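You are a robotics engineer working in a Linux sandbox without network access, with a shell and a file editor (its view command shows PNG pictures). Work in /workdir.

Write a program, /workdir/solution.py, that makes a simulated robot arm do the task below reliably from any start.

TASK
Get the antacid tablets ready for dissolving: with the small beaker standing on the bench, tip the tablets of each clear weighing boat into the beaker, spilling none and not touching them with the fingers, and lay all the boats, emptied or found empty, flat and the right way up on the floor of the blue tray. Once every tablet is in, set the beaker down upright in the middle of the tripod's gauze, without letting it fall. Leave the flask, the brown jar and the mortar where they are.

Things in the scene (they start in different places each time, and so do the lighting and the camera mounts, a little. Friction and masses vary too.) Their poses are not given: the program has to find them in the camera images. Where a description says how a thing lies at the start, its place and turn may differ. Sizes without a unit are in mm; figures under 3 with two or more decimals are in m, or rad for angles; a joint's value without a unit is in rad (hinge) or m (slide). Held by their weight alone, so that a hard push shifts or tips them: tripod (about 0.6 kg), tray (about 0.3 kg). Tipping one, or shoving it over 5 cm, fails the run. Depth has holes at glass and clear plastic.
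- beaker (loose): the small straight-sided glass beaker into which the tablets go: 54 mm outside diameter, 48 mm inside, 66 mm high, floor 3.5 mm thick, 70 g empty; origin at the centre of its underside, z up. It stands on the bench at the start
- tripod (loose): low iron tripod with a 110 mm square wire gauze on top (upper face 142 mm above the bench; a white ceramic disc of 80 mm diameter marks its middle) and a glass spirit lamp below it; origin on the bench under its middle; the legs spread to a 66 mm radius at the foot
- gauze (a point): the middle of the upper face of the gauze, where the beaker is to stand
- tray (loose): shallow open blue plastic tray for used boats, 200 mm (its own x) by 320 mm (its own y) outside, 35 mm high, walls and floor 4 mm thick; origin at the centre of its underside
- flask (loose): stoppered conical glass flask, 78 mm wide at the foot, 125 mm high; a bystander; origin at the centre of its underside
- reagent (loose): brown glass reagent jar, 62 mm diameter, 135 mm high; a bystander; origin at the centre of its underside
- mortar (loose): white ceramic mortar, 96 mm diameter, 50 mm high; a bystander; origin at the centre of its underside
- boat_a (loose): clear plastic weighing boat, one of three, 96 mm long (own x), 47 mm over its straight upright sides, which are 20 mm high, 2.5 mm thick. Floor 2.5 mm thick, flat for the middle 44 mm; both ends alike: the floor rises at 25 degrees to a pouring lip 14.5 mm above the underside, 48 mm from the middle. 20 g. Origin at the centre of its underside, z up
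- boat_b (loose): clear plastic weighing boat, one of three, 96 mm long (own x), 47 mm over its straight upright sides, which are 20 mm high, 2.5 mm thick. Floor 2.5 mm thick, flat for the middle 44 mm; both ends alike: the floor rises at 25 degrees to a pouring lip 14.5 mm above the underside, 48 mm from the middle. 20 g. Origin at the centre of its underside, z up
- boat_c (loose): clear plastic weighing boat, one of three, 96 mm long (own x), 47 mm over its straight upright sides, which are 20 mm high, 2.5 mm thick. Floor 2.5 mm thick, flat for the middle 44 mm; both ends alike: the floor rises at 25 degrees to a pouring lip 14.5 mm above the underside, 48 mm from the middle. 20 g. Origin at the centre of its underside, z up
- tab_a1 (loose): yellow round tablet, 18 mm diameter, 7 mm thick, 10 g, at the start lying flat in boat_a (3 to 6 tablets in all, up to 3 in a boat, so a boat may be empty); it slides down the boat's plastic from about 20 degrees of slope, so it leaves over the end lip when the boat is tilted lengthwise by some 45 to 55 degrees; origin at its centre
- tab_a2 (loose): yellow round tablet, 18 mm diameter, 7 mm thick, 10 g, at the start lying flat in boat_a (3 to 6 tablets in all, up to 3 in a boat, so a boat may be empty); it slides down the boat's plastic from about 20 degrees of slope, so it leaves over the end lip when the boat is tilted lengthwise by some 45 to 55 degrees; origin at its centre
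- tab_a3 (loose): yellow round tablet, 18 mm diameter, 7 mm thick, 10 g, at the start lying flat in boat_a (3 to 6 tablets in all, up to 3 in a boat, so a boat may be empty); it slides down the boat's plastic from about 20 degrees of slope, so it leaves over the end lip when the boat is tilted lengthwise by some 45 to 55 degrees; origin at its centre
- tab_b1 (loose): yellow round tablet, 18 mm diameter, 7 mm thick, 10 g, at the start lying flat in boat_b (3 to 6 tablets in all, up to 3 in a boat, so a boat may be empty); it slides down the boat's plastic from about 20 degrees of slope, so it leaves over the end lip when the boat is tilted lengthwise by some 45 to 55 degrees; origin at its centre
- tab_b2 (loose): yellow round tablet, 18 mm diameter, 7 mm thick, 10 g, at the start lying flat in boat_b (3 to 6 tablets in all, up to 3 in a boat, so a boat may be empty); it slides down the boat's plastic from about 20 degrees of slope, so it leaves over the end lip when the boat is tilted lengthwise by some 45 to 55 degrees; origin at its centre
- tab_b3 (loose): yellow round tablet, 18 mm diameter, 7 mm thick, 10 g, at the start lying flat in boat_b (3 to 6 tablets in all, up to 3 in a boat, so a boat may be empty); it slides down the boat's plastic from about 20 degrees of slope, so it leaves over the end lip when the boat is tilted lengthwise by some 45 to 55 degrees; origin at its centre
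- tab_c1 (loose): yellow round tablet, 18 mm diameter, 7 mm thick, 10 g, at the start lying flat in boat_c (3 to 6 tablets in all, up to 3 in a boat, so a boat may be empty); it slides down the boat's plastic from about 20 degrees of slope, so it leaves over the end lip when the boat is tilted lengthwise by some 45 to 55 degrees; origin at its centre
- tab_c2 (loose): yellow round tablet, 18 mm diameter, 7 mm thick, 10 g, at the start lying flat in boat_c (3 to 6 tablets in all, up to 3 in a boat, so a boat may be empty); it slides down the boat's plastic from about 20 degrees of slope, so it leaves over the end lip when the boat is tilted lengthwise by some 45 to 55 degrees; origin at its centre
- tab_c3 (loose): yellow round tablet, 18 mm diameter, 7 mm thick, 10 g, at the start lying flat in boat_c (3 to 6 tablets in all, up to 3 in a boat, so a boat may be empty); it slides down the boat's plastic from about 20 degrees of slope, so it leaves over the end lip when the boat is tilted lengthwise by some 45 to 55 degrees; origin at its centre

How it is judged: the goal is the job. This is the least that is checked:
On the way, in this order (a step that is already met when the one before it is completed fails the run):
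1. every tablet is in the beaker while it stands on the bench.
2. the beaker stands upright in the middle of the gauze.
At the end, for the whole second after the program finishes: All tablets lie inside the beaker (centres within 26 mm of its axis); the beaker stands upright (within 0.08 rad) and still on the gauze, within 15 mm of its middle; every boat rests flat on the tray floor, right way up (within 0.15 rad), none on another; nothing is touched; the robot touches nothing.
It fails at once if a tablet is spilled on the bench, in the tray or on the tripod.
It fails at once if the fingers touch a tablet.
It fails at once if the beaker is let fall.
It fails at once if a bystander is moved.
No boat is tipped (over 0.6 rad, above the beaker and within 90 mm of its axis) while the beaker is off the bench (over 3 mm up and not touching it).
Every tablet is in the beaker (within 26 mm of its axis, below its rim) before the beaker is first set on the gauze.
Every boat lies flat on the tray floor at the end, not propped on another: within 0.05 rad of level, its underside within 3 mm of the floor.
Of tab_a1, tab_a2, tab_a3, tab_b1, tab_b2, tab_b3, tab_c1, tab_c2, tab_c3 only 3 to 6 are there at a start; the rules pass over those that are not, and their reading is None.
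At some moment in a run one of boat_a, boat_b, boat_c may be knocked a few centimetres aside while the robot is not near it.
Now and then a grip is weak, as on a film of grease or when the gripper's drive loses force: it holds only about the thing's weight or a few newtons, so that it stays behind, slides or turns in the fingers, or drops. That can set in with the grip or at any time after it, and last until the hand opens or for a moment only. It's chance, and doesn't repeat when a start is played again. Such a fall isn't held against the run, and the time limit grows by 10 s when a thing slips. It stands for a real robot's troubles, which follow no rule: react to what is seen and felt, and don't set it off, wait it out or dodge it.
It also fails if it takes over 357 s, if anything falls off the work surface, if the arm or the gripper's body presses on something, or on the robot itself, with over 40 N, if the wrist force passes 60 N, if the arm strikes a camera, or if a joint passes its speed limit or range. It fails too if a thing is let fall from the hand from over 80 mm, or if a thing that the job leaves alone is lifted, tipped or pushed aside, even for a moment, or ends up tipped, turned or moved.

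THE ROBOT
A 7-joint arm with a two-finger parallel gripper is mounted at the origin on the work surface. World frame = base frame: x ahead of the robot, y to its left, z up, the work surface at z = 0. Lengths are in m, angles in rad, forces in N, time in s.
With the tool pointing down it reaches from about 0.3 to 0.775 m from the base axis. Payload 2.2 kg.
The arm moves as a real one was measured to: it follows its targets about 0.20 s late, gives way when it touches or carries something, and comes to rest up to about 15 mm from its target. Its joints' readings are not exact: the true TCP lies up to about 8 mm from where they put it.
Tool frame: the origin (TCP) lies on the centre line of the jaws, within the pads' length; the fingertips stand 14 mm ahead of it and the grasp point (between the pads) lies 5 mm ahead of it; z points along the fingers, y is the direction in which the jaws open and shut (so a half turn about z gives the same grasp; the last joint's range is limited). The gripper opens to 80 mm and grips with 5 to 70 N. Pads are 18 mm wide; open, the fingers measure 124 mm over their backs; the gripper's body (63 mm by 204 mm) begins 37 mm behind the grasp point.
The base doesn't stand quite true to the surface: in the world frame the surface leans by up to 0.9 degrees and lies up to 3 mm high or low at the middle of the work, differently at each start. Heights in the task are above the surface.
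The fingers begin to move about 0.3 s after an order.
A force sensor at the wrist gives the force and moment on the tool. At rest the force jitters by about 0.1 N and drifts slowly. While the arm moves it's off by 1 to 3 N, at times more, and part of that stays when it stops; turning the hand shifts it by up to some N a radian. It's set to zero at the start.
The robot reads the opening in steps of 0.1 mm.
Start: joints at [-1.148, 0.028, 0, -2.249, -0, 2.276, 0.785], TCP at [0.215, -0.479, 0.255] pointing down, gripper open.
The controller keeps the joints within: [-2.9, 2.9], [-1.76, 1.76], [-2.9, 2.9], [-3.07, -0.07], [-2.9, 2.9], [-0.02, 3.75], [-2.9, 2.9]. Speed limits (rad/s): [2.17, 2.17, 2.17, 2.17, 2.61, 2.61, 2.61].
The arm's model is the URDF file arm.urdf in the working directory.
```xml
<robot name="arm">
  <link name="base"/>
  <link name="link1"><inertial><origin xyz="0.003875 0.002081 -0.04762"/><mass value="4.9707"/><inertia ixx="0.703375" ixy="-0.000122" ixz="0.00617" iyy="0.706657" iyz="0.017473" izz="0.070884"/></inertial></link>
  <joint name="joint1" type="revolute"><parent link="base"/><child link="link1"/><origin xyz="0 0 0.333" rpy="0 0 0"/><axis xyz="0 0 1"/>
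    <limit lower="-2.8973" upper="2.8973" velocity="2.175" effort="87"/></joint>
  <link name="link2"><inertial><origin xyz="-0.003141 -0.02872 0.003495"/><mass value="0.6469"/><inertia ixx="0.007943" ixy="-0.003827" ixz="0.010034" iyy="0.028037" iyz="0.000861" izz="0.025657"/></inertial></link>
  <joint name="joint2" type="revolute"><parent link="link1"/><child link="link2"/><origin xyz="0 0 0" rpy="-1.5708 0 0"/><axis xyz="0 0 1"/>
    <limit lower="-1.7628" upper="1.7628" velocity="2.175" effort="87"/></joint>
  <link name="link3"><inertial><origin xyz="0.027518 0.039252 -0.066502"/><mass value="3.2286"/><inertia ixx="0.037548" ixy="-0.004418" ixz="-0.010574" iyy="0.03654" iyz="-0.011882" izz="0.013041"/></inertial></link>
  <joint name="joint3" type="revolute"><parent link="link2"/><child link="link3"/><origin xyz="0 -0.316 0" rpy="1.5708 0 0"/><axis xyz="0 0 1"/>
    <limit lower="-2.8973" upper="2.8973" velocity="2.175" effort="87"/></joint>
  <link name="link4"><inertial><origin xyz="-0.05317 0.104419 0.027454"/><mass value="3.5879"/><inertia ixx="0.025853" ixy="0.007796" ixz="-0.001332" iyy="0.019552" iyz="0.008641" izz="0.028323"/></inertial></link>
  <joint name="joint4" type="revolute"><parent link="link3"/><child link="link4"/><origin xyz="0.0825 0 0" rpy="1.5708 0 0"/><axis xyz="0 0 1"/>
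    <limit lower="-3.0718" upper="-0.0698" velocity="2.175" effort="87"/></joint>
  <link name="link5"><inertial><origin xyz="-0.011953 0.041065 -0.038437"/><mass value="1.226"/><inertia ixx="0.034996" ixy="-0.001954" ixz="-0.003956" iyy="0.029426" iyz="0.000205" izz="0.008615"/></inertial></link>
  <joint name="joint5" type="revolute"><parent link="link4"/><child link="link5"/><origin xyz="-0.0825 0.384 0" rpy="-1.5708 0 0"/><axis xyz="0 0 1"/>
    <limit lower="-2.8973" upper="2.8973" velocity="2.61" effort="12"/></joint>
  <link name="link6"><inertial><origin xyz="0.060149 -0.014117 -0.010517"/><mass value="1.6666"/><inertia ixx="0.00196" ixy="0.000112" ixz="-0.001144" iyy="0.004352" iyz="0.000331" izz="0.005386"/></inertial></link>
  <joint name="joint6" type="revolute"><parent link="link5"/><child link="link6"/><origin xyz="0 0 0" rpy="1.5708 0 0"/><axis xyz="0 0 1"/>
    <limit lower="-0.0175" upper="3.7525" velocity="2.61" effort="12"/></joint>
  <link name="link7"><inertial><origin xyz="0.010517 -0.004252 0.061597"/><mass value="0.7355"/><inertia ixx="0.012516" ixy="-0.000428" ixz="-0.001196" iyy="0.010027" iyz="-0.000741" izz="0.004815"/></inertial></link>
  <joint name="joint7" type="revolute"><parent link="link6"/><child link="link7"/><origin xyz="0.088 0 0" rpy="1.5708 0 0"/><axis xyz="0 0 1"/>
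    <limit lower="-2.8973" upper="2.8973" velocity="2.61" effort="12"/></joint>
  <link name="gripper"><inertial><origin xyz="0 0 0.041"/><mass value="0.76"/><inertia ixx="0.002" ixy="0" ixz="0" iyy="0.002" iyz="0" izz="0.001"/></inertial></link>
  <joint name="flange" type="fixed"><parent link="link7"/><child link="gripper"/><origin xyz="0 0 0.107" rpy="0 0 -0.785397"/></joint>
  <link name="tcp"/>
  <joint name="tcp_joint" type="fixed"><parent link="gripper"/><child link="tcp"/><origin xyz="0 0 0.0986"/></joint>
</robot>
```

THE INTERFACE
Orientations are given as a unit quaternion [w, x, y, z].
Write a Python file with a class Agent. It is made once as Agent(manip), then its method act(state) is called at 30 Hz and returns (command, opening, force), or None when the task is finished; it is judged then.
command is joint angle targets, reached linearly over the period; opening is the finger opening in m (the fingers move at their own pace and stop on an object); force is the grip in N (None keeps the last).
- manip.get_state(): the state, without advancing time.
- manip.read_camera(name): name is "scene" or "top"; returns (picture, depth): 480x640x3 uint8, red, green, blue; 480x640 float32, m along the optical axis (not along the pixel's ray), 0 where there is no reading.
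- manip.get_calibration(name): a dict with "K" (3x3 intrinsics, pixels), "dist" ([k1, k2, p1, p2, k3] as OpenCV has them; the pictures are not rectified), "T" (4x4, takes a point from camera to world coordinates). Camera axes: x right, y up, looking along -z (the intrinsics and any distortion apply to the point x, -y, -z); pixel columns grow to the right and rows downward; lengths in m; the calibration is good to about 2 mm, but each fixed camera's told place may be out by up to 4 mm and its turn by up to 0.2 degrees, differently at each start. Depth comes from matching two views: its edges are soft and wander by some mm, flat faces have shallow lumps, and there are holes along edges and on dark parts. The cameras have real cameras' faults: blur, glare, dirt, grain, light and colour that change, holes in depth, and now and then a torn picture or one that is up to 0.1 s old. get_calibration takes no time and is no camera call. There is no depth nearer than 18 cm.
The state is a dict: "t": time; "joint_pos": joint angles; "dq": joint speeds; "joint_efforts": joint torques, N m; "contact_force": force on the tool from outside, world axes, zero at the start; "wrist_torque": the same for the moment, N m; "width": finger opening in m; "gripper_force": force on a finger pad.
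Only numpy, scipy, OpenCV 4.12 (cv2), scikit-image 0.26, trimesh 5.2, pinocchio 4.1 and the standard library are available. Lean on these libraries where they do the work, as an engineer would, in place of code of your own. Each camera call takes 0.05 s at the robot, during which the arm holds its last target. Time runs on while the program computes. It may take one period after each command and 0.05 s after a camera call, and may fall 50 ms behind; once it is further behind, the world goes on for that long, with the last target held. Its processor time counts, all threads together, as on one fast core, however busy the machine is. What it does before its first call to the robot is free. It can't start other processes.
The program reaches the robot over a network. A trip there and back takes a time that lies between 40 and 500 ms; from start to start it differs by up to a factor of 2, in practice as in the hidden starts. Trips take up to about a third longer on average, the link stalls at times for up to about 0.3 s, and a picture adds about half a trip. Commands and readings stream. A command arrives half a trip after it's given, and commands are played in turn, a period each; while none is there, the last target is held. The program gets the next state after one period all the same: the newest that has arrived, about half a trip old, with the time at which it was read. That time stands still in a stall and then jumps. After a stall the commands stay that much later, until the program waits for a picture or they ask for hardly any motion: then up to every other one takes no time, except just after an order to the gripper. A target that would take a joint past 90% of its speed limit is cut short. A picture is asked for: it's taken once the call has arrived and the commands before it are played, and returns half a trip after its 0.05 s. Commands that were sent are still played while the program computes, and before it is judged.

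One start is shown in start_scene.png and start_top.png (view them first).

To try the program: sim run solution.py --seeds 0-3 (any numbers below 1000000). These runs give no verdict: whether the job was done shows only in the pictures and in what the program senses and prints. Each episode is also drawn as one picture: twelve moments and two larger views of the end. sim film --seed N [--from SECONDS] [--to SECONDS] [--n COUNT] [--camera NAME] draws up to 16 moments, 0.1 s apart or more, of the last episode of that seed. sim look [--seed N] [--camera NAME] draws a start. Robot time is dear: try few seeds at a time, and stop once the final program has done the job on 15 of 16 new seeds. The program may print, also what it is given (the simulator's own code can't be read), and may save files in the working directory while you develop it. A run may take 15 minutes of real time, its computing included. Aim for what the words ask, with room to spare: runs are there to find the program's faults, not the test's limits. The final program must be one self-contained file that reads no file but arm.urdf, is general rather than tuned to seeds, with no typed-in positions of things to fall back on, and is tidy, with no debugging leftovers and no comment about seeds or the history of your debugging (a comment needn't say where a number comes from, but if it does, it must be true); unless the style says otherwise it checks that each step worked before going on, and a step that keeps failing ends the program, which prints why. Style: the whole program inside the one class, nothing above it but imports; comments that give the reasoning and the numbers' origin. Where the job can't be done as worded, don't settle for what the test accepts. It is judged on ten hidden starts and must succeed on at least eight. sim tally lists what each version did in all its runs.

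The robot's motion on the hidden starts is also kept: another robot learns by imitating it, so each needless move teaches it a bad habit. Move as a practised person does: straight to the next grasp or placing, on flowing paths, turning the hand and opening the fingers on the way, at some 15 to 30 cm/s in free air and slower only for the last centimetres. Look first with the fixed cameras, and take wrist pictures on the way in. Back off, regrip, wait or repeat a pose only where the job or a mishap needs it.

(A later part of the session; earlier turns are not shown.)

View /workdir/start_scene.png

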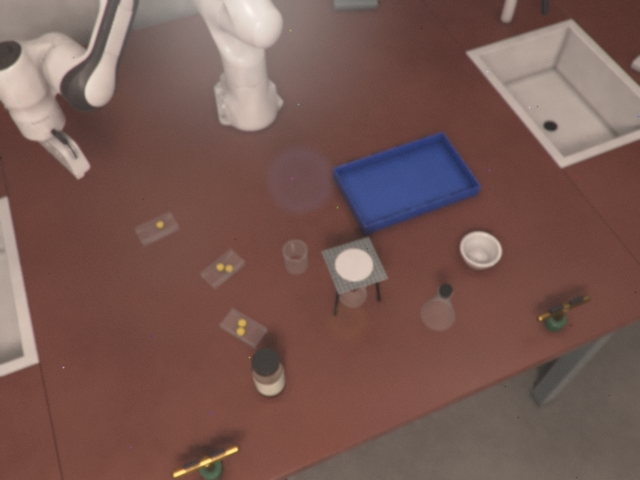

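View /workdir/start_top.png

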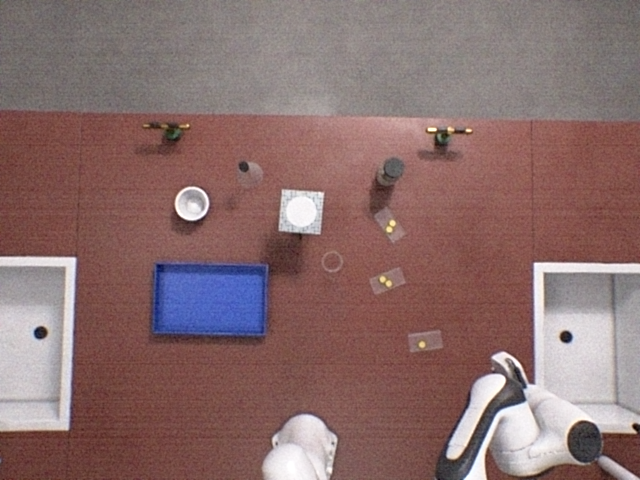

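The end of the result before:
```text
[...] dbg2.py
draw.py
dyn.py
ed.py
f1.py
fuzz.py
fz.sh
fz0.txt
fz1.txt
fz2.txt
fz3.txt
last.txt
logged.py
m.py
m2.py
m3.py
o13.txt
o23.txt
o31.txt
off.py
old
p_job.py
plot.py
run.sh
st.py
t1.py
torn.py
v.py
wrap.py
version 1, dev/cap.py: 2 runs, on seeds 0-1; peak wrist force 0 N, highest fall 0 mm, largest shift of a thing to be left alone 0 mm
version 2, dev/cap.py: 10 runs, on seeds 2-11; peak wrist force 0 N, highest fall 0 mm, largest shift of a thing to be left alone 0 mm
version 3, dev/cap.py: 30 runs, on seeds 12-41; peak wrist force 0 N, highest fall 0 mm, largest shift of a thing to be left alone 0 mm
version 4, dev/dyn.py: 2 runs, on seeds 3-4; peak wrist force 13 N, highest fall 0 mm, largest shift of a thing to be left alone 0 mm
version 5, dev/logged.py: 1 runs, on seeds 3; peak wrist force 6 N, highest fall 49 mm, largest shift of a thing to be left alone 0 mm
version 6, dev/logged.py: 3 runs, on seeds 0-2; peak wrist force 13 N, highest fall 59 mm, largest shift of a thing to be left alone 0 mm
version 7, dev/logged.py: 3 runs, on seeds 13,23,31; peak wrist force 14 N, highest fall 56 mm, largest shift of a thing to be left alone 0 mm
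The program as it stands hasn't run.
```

```bash
cd /workdir && export OMP_NUM_THREADS=1; cat dev/dbg.py dev/dbg2.py dev/draw.py; time python3 dev/off.py 31 2 23; ls pics
```

```text
import sys
S=open('dev/fuzz.py').read();K=S.index('for i in range(int(sys');exec(S[:K])
OT=F.trajectory
def tr(s,legs):
    try: return OT(s,legs)
    except s.Blocked:
        xs=s.between([s.x]+[x for x,_ in legs],.01);qs=s.solve(xs,s.q,-9)
        print('held',s.held is not None,np.array([s.x]+[x for x,_ in legs]))
        print('none' if qs is None else (qs.min(0),qs.max(0),s.arm_clearance(qs)));raise
F.trajectory=tr
for i in list(map(int,sys.argv[1:])):
    sys.argv[1:]=[i,i+1];exec(S[K:])
import sys
S=open('dev/fuzz.py').read();K=S.index('for i in range(int(sys');exec(S[:K])
def diag(a):
    for boat in a.boats:
        if a.in_place(boat): continue
        print('boat',boat.T[:2,3],a.yaw_of(boat.T),a.x)
        for g in sorted(a.plain_grasps(boat,boat.T),key=lambda g:-g.room)[:5]:
            qs=a.reach_from_above(a.x,g.x,a.q);print(' plain',g.x,g.room,qs is not None, qs is not None and (a.hover_for(g.x,qs[-1],boat,a.obstacles(boat)),a.choose_pour(g,boat) is not None))
        G=a.boat_grasps(boat.T,(.024,.033,.04),(15,30,42,50),(0,-12,12,-22,22));r=a.clearance([g.x for g in G],a.obstacles(boat),.08)
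        for k in np.argsort(-r)[:12]:
            g=G[k];qs=a.reach_from_above(a.x,g.x,a.q);ob=a.obstacles(boat);print(' pull',g.x,g.back,g.lean,g.skew,round(r[k]*1e3),'jar',a.clearance(g.x,ob[ob[:,3]>0],.08)*1e3,qs is not None,qs is not None and a.hover_for(g.x,qs[-1],boat,ob) is not None)
sys.argv[1:]=[1,2];exec(S[K:]);diag(a)
sys.argv[1:]=[31];S2=open('dev/off.py').read();exec(S2[S2.index('seeds='):]);diag(a)
import sys,cv2
src=open('dev/fuzz.py').read();exec(src[:src.index('for i in range(int(sys')])
ims=[]
for i in map(int,sys.argv[1:]):
    a=F(M(d));a.seed=i;a.survey();im=np.full((420,640,3),255,np.uint8)
    for p in a.obstacles(): cv2.circle(im,(int(340-p[1]*700),int(620-p[0]*700)),1,(0,0,200) if p[3]>0 else (0,0,0),-1)
    cv2.putText(im,str(i),(5,25),0,.8,(0,0,0),2);ims.append(im);print(i,a.beaker[:2,3],a.gauze[:2,3])
while len(ims)%3: ims.append(ims[0]*0)
cv2.imwrite('pics/a.png',np.vstack([np.hstack(ims[k:k+3]) for k in range(0,len(ims),3)]))
Giving up: the hand can't get at a boat without striking something
31 38s cpu [0.73 0.75 0.36] room 19 63 z200 q5 0.9 q3 0.3 q6 3.3 
      [b1 l12 k0 s1 r29 see0.6 pour-81 r16 v1.0] LLL [b1 l12 k0 s1 r40 see0.8 pour-81 r16 v1.0]
2 65s cpu [1.11] room 12 30 z146 q5 0.7 q3 0.1 q6 3.2 
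      [b19 l12 k0 s1 r40 see0.7 pour27 r20 v1.0] LLL [b19 l12 k0 s1 r40 see1.0 pour27 r20 v1.0] [b32 l15 k-22 s-1 r15 see0.5] pulled a boat clear [b19 l12 k0 s-1 r15 see0.5 pour167 r20 v1.0] [beaker 2.9 0.2 r27] done
23 69s cpu [1.1  0.16 0.21] room 16 82 z230 q5 1.4 q3 1.7 q6 3.4 
      [b28 l12 k0 s1 r40 see0.7 pour26 r22 v1.0] LLL [b28 l12 k0 s1 r40 see1.0 pour26 r22 v1.0] [b12 l42 k-22 s-1 r16 see0.7] pulled a boat clear [b19 l20 k0 s1 r23 see0.5 pour46 r19 v1.0] [beaker -0.0 -0.4 r22] done
a.png
b.png
c.png
film_44_3.png
film_44_4.png
film_45_3.png
film_48_0.png
film_48_1.png
film_48_2.png
film_49_23.png
film_50_31.png
film_51_13.png
look_1.png
m_scene.png
m_top.png
part_0_2.png
part_1_31.png

real	0m7.528s
user	0m7.354s
sys	0m0.120s
```

```bash
cd /workdir && export OMP_NUM_THREADS=1; cat > dev/dbg3.py <<'E'
import sys,cv2
S2=open('dev/off.py').read();exec(S2)
im=np.full((800,800,3),255,np.uint8)
boat=[b for b in a.boats if not a.in_place(b)][0];c=boat.T[:3,3]
P=lambda p:(int(400-(p[1]-c[1])*2000),int(400-(p[0]-c[0])*2000))
for p in a.obstacles(): cv2.circle(im,P(p),2,(0,0,200) if p[3]>0 else (0,0,0),-1)
cv2.imwrite('pics/a.png',im)
ob=a.obstacles(boat);by=ob[ob[:,3]>0]
G=a.boat_grasps(boat.T,(.012,.024,.032,.039),(0,15,30,42,50),(0,-12,12,-22,22));r=a.clearance([g.x for g in G],ob,.08)
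print(c,a.yaw_of(boat.T),a.gauze[:3,3],a.bystanders)
for k in np.argsort(-r)[:14]:
    g=G[k];qs=a.reach_from_above(a.x,g.x,a.q)
    swung = a.flat(g.x[:3], np.radians(g.skew)) @ a.pose(-g.x[:3]) @ g.T;held=a.hold(g.x,swung,g.sign,boat)
    print(g.x,g.back,g.lean,g.skew,round(r[k]*1e3),'jar',a.clearance(g.x,by,.08)*1e3,a.clearance(g.x,by,.08,held)*1e3,qs is not None,qs is not None and a.hover_for(g.x,qs[-1],boat,ob) is not None)
    if k==np.argmax(r) or qs is not None:
      for turn in (0,.25,-.25,.5,-.5):
        slide=-.1*a.heading(a.yaw_of(swung)+turn);xs=a.between([g.x,a.moved(g.x,slide)],.012)
        rims = a.carry_points(g.T, a.boat_rim)[:, :2] + (xs - g.x)[:, None, :2]
        rooms=(a.clearance(xs,ob,.08),a.clearance(xs,by,.08,held),a.clearance(xs,ob,.06,a.hold(g.x,g.T,g.sign,boat)),np.linalg.norm(rims - a.gauze[:2, 3], axis=2).min(1) - 0.068)
        print('     ',turn,[(round(r_[0]*1e3),round(r_.min()*1e3)) for r_ in rooms],max(p.room for p in a.plain_grasps(boat,a.pose(slide)@g.T) if p.back<.02))
E
python3 dev/dbg3.py 31; sim look --seed 31 --camera top
```

View /workdir/pics/a.png

View /workdir/pics/part_1_31.png

```text
Giving up: the hand can't get at a boat without striking something
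31 38s cpu [1.04 0.21 0.86 0.33] room 19 63 z200 q5 0.9 q3 0.3 q6 3.3 
      [b1 l12 k0 s1 r29 see0.6 pour-81 r16 v1.0] LLL [b1 l12 k0 s1 r40 see0.8 pour-81 r16 v1.0]
[ 0.66 -0.22  0.  ] 1.0780179479609846 [ 0.56 -0.2   0.14] [(array([ 0.76, -0.24,  0.  ]), 0.031, 0.135), (array([0.79, 0.17, 0.  ]), 0.039, 0.125), (array([0.7 , 0.35, 0.  ]), 0.048, 0.05)]
[ 0.64 -0.26  0.01 -1.68  0.87] 0.039 50 22 -6 jar [6.77] [6.77] True True
      0 [(-6, -6), (7, 7), (-7, -7), (4, 4)] 0.015928796
      0.25 [(-6, -6), (7, 7), (-7, -7), (4, 4)] 0.018166525
      -0.25 [(-6, -7), (7, 7), (-7, -7), (4, 4)] 0.015908606
      0.5 [(-6, -6), (7, 7), (-7, -7), (4, 4)] 0.022018485
      -0.5 [(-6, -7), (7, 7), (-7, -7), (4, -5)] 0.016061002
[ 0.64 -0.26  0.01  1.46 -0.87] 0.039 50 22 -6 jar [6.77] [6.77] True True
      0 [(-6, -6), (7, 7), (-7, -7), (4, 4)] 0.015928796
      0.25 [(-6, -6), (7, 7), (-7, -7), (4, 4)] 0.018166525
      -0.25 [(-6, -7), (7, 7), (-7, -7), (4, 4)] 0.015908606
      0.5 [(-6, -6), (7, 7), (-7, -7), (4, 4)] 0.022018485
      -0.5 [(-6, -7), (7, 7), (-7, -7), (4, -5)] 0.016061002
[ 0.64 -0.26  0.01  1.46 -0.73] 0.039 42 22 -7 jar [1.65] [1.65] True True
      0 [(-7, -7), (2, 2), (-7, -7), (4, 4)] 0.015928796
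      0.25 [(-7, -7), (2, 2), (-7, -7), (4, 4)] 0.018166525
      -0.25 [(-7, -7), (2, 2), (-7, -7), (4, 4)] 0.015908606
      0.5 [(-7, -7), (2, 2), (-7, -7), (4, 4)] 0.022018485
      -0.5 [(-7, -7), (2, 2), (-7, -7), (4, -5)] 0.016061002
[ 0.64 -0.26  0.01 -1.68  0.73] 0.039 42 22 -7 jar [1.65] [1.65] True True
      0 [(-7, -7), (2, 2), (-7, -7), (4, 4)] 0.015928796
      0.25 [(-7, -7), (2, 2), (-7, -7), (4, 4)] 0.018166525
      -0.25 [(-7, -7), (2, 2), (-7, -7), (4, 4)] 0.015908606
      0.5 [(-7, -7), (2, 2), (-7, -7), (4, 4)] 0.022018485
      -0.5 [(-7, -7), (2, 2), (-7, -7), (4, -5)] 0.016061002
[ 0.68 -0.19  0.01 -1.85 -0.73] 0.039 42 12 -8 jar [-5.53] [-5.53] False False
[ 0.68 -0.19  0.01  1.29  0.73] 0.039 42 12 -8 jar [-5.53] [-5.53] True True
      0 [(-8, -11), (-6, -6), (-8, -11), (4, -2)] -0.0104993135
      0.25 [(-8, -26), (-6, -6), (-8, -26), (4, -13)] -0.014000002
      -0.25 [(-8, -8), (-6, -6), (-8, -8), (4, 4)] 0.011749893
      0.5 [(-8, -29), (-6, -6), (-8, -29), (4, -28)] -0.014000002
      -0.5 [(-8, -8), (-6, -6), (-8, -8), (4, 4)] 0.028533306
[ 0.68 -0.19  0.01  1.29  0.87] 0.039 50 12 -8 jar [-0.02] [-0.02] True True
      0 [(-8, -11), (0, 0), (-8, -11), (4, -2)] -0.0104993135
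      0.25 [(-8, -24), (0, 0), (-8, -24), (4, -13)] -0.014000002
      -0.25 [(-8, -8), (0, 0), (-8, -8), (4, 4)] 0.011749893
      0.5 [(-8, -31), (0, 0), (-8, -31), (4, -28)] -0.014000002
      -0.5 [(-8, -8), (0, -2), (-8, -8), (4, 4)] 0.028533306
[ 0.68 -0.19  0.01 -1.85 -0.87] 0.039 50 12 -8 jar [-0.02] [-0.02] False False
[ 0.67 -0.2   0.01 -1.85 -0.87] 0.032 50 12 -8 jar [-4.42] [-4.42] False False
[ 0.67 -0.2   0.01  1.29  0.87] 0.032 50 12 -8 jar [-4.42] [-4.42] True True
      0 [(-8, -12), (-4, -4), (-8, -12), (4, -2)] -0.0104993135
      0.25 [(-8, -27), (-4, -4), (-8, -27), (4, -13)] -0.014000002
      -0.25 [(-8, -9), (-4, -4), (-8, -9), (4, 4)] 0.011749893
      0.5 [(-8, -31), (-4, -4), (-8, -31), (4, -28)] -0.014000002
      -0.5 [(-8, -8), (-4, -4), (-8, -8), (4, 4)] 0.028533306
[ 0.64 -0.25  0.01 -1.68  0.87] 0.032 50 22 -10 jar [1.75] [1.75] True True
      0 [(-10, -10), (2, 2), (-6, -6), (4, 4)] 0.015928796
      0.25 [(-10, -10), (2, 2), (-6, -6), (4, 4)] 0.018166525
      -0.25 [(-10, -10), (2, 2), (-6, -6), (4, 4)] 0.015908606
      0.5 [(-10, -10), (2, 2), (-6, -6), (4, 4)] 0.022018485
      -0.5 [(-10, -10), (2, 2), (-6, -6), (4, -5)] 0.016061002
[ 0.64 -0.25  0.01  1.46 -0.87] 0.032 50 22 -10 jar [1.75] [1.75] True True
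      0 [(-10, -10), (2, 2), (-6, -6), (4, 4)] 0.015928796
      0.25 [(-10, -10), (2, 2), (-6, -6), (4, 4)] 0.018166525
      -0.25 [(-10, -10), (2, 2), (-6, -6), (4, 4)] 0.015908606
      0.5 [(-10, -10), (2, 2), (-6, -6), (4, 4)] 0.022018485
      -0.5 [(-10, -10), (2, 2), (-6, -6), (4, -5)] 0.016061002
[ 0.65 -0.24  0.01  1.46 -0.87] 0.024 50 22 -11 jar [-2.87] [-2.87] True True
      0 [(-11, -11), (-3, -3), (-11, -11), (4, 4)] 0.015928796
      0.25 [(-11, -11), (-3, -3), (-11, -11), (4, 4)] 0.018166525
      -0.25 [(-11, -11), (-3, -3), (-11, -11), (4, 4)] 0.015908606
      0.5 [(-11, -11), (-3, -3), (-11, -11), (4, 4)] 0.022018485
      -0.5 [(-11, -11), (-3, -3), (-11, -11), (4, -5)] 0.016061002
[ 0.65 -0.24  0.01 -1.68  0.87] 0.024 50 22 -11 jar [-2.87] [-2.87] True True
      0 [(-11, -11), (-3, -3), (-11, -11), (4, 4)] 0.015928796
      0.25 [(-11, -11), (-3, -3), (-11, -11), (4, 4)] 0.018166525
      -0.25 [(-11, -11), (-3, -3), (-11, -11), (4, 4)] 0.015908606
      0.5 [(-11, -11), (-3, -3), (-11, -11), (4, 4)] 0.022018485
      -0.5 [(-11, -11), (-3, -3), (-11, -11), (4, -5)] 0.016061002
picture: /workdir/pics/look_3.png
```

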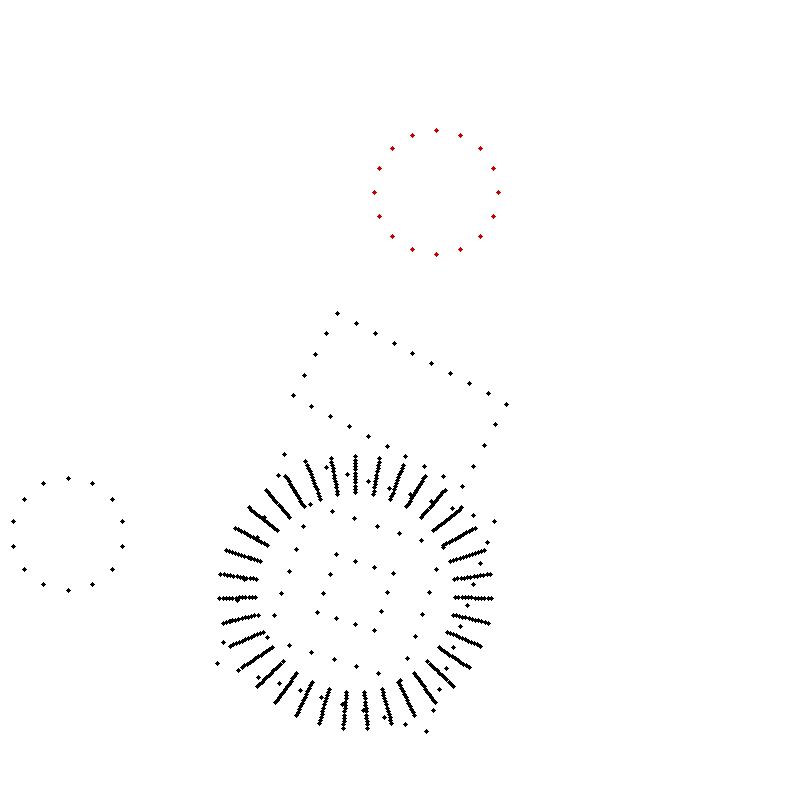

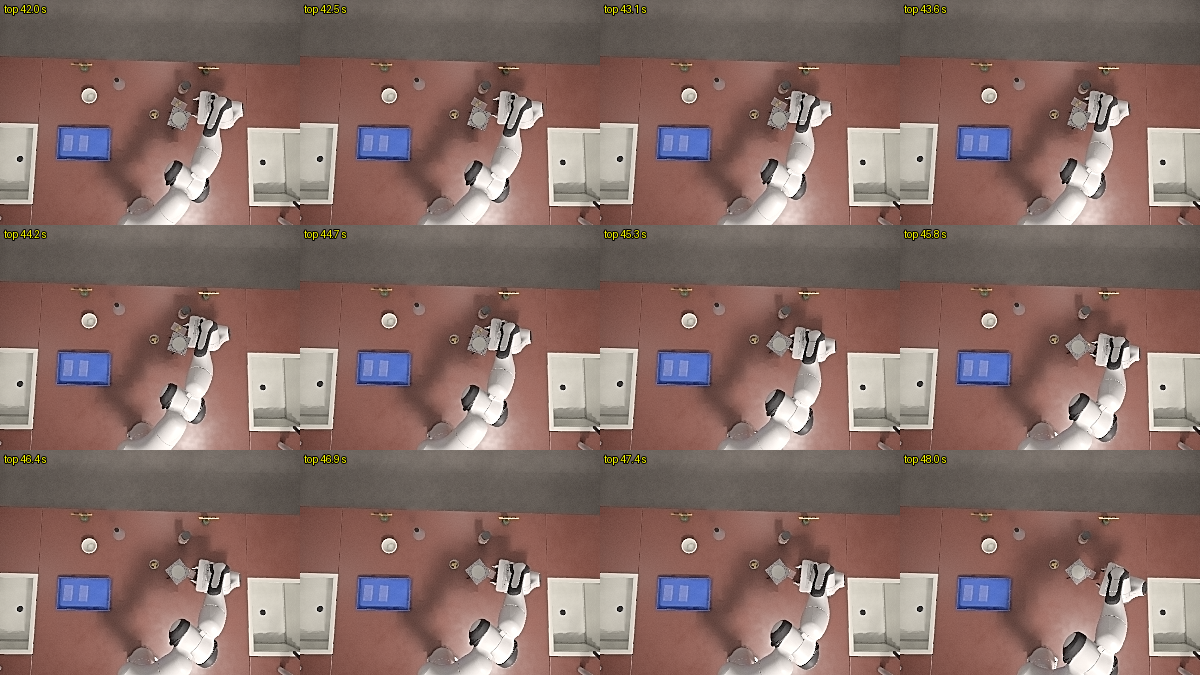

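```bash
cd /workdir && export OMP_NUM_THREADS=1; cat > dev/dbg3.py <<'E'
import sys,cv2
S2=open('dev/off.py').read();exec(S2)
boat=[b for b in a.boats if not a.in_place(b)][0]
ob=a.obstacles(boat);by=ob[ob[:,3]>0]
G=a.boat_grasps(boat.T,(.012,.024,.032,.039),(0,15,30,42,50),(0,-12,12,-22,22));r=a.clearance([g.x for g in G],ob,.08)
for k in np.argsort(-r)[:2]:
    g=G[k];qs=a.reach_from_above(a.x,g.x,a.q);h=a.hover_for(g.x,qs[-1],boat,ob)
    print(g.x,qs[-1],h,a.can_fly([h.x,h.entry,g.x]))
    swung = a.flat(g.x[:3], np.radians(g.skew)) @ a.pose(-g.x[:3]) @ g.T;held=a.hold(g.x,swung,g.sign,boat)
    for L in (.075,.1,.13,.16):
      for turn in (0,.25,.5,.75,1):
        slide=-L*a.heading(a.yaw_of(swung)+turn);end=a.moved(g.x,slide);xs=a.between([g.x,end],.012)
        rims = a.carry_points(g.T, a.boat_rim)[:, :2] + (xs - g.x)[:, None, :2]
        rooms=(a.clearance(xs,ob,.08),a.clearance(xs,by,.08,held),a.clearance(xs,ob,.06,a.hold(g.x,g.T,g.sign,boat)),np.linalg.norm(rims - a.gauze[:2, 3], axis=2).min(1) - 0.068)
        out=a.way_out(end,ob,a.OPEN)
        q2=a.solve(a.between([g.x,end,out],.02),qs[-1],-9)
        print('     ',L,turn,[(round(r_[0]*1e3),round(r_.min()*1e3)) for r_ in rooms],max(p.room for p in a.plain_grasps(boat,a.pose(slide)@g.T) if p.back<.02),a.can_fly([h.x,h.entry,g.x,end,out]),None if q2 is None else q2[-1])
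E
python3 dev/dbg3.py 31
```

```text
Giving up: the hand can't get at a boat without striking something
31 38s cpu [0.72 0.75 0.33] room 19 63 z200 q5 0.9 q3 0.3 q6 3.3 
      [b1 l12 k0 s1 r29 see0.6 pour-81 r16 v1.0] LLL [b1 l12 k0 s1 r40 see0.8 pour-81 r16 v1.0]
[ 0.64 -0.26  0.01 -1.68  0.87] [-0.6   1.19  0.02 -1.06  0.75  1.71  1.55] namespace(entry=array([ 0.63, -0.31,  0.06, -1.68,  0.87]), x=array([ 0.63, -0.31,  0.06, -1.68,  0.87]), seen=np.float64(0.9230769230769231), camera='top') True
      0.075 0 [(-6, -6), (7, 7), (-7, -7), (4, 4)] -0.004399553 False None
      0.075 0.25 [(-6, -6), (7, 7), (-7, -7), (4, 4)] -0.003580371 False None
      0.075 0.5 [(-6, -6), (7, 7), (-7, -7), (4, 4)] 0.0010690019 False None
      0.075 0.75 [(-6, -7), (7, 7), (-7, -12), (4, 4)] -0.0025934875 False None
      0.075 1 [(-6, -7), (7, -4), (-7, -13), (4, 4)] 0.003143996 False None
      0.1 0 [(-6, -6), (7, 7), (-7, -7), (4, 4)] 0.015928796 False None
      0.1 0.25 [(-6, -6), (7, 7), (-7, -7), (4, 4)] 0.018166525 False None
      0.1 0.5 [(-6, -6), (7, 7), (-7, -7), (4, 4)] 0.022018485 False None
      0.1 0.75 [(-6, -7), (7, -5), (-7, -12), (4, 4)] 0.020359658 False None
      0.1 1 [(-6, -7), (7, -13), (-7, -13), (4, 4)] 0.017809879 False None
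      0.13 0 [(-6, -6), (7, 7), (-7, -7), (4, 4)] 0.04 False None
      0.13 0.25 [(-6, -6), (7, 7), (-7, -7), (4, 4)] 0.04 False None
      0.13 0.5 [(-6, -6), (7, 7), (-7, -7), (4, 4)] 0.04 False None
      0.13 0.75 [(-6, -6), (7, -2), (-7, -12), (4, 4)] 0.04 False None
      0.13 1 [(-6, -6), (7, -13), (-7, -13), (4, 4)] 0.02320772 False None
      0.16 0 [(-6, -6), (7, 7), (-7, -7), (4, 4)] 0.04 False None
      0.16 0.25 [(-6, -6), (7, 7), (-7, -7), (4, 4)] 0.04 False None
      0.16 0.5 [(-6, -6), (7, 7), (-7, -7), (4, 4)] 0.04 False None
      0.16 0.75 [(-6, -6), (7, -4), (-7, -12), (4, 4)] 0.036289696 False None
      0.16 1 [(-6, -6), (7, -13), (-7, -13), (4, 4)] 0.007463238 False None
[ 0.64 -0.26  0.01  1.46 -0.87] [-0.6   1.19  0.02 -1.06  0.75  1.71 -1.59] namespace(entry=array([ 0.63, -0.31,  0.06,  1.46, -0.87]), x=array([ 0.63, -0.31,  0.06,  1.46, -0.87]), seen=np.float64(0.9230769230769231), camera='top') True
      0.075 0 [(-6, -6), (7, 7), (-7, -7), (4, 4)] -0.004399553 False None
      0.075 0.25 [(-6, -6), (7, 7), (-7, -7), (4, 4)] -0.003580371 False None
      0.075 0.5 [(-6, -6), (7, 7), (-7, -7), (4, 4)] 0.0010690019 False None
      0.075 0.75 [(-6, -7), (7, 7), (-7, -12), (4, 4)] -0.0025934875 False None
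      0.075 1 [(-6, -7), (7, -4), (-7, -13), (4, 4)] 0.003143996 False None
      0.1 0 [(-6, -6), (7, 7), (-7, -7), (4, 4)] 0.015928796 False None
      0.1 0.25 [(-6, -6), (7, 7), (-7, -7), (4, 4)] 0.018166525 False None
      0.1 0.5 [(-6, -6), (7, 7), (-7, -7), (4, 4)] 0.022018485 False None
      0.1 0.75 [(-6, -7), (7, -5), (-7, -12), (4, 4)] 0.020359658 False None
      0.1 1 [(-6, -7), (7, -13), (-7, -13), (4, 4)] 0.017809879 False None
      0.13 0 [(-6, -6), (7, 7), (-7, -7), (4, 4)] 0.04 False None
      0.13 0.25 [(-6, -6), (7, 7), (-7, -7), (4, 4)] 0.04 False None
      0.13 0.5 [(-6, -6), (7, 7), (-7, -7), (4, 4)] 0.04 False None
      0.13 0.75 [(-6, -6), (7, -2), (-7, -12), (4, 4)] 0.04 False None
      0.13 1 [(-6, -6), (7, -13), (-7, -13), (4, 4)] 0.02320772 False None
      0.16 0 [(-6, -6), (7, 7), (-7, -7), (4, 4)] 0.04 False None
      0.16 0.25 [(-6, -6), (7, 7), (-7, -7), (4, 4)] 0.04 False None
      0.16 0.5 [(-6, -6), (7, 7), (-7, -7), (4, 4)] 0.04 False None
      0.16 0.75 [(-6, -6), (7, -4), (-7, -12), (4, 4)] 0.036289696 False None
      0.16 1 [(-6, -6), (7, -13), (-7, -13), (4, 4)] 0.007463238 False None
```

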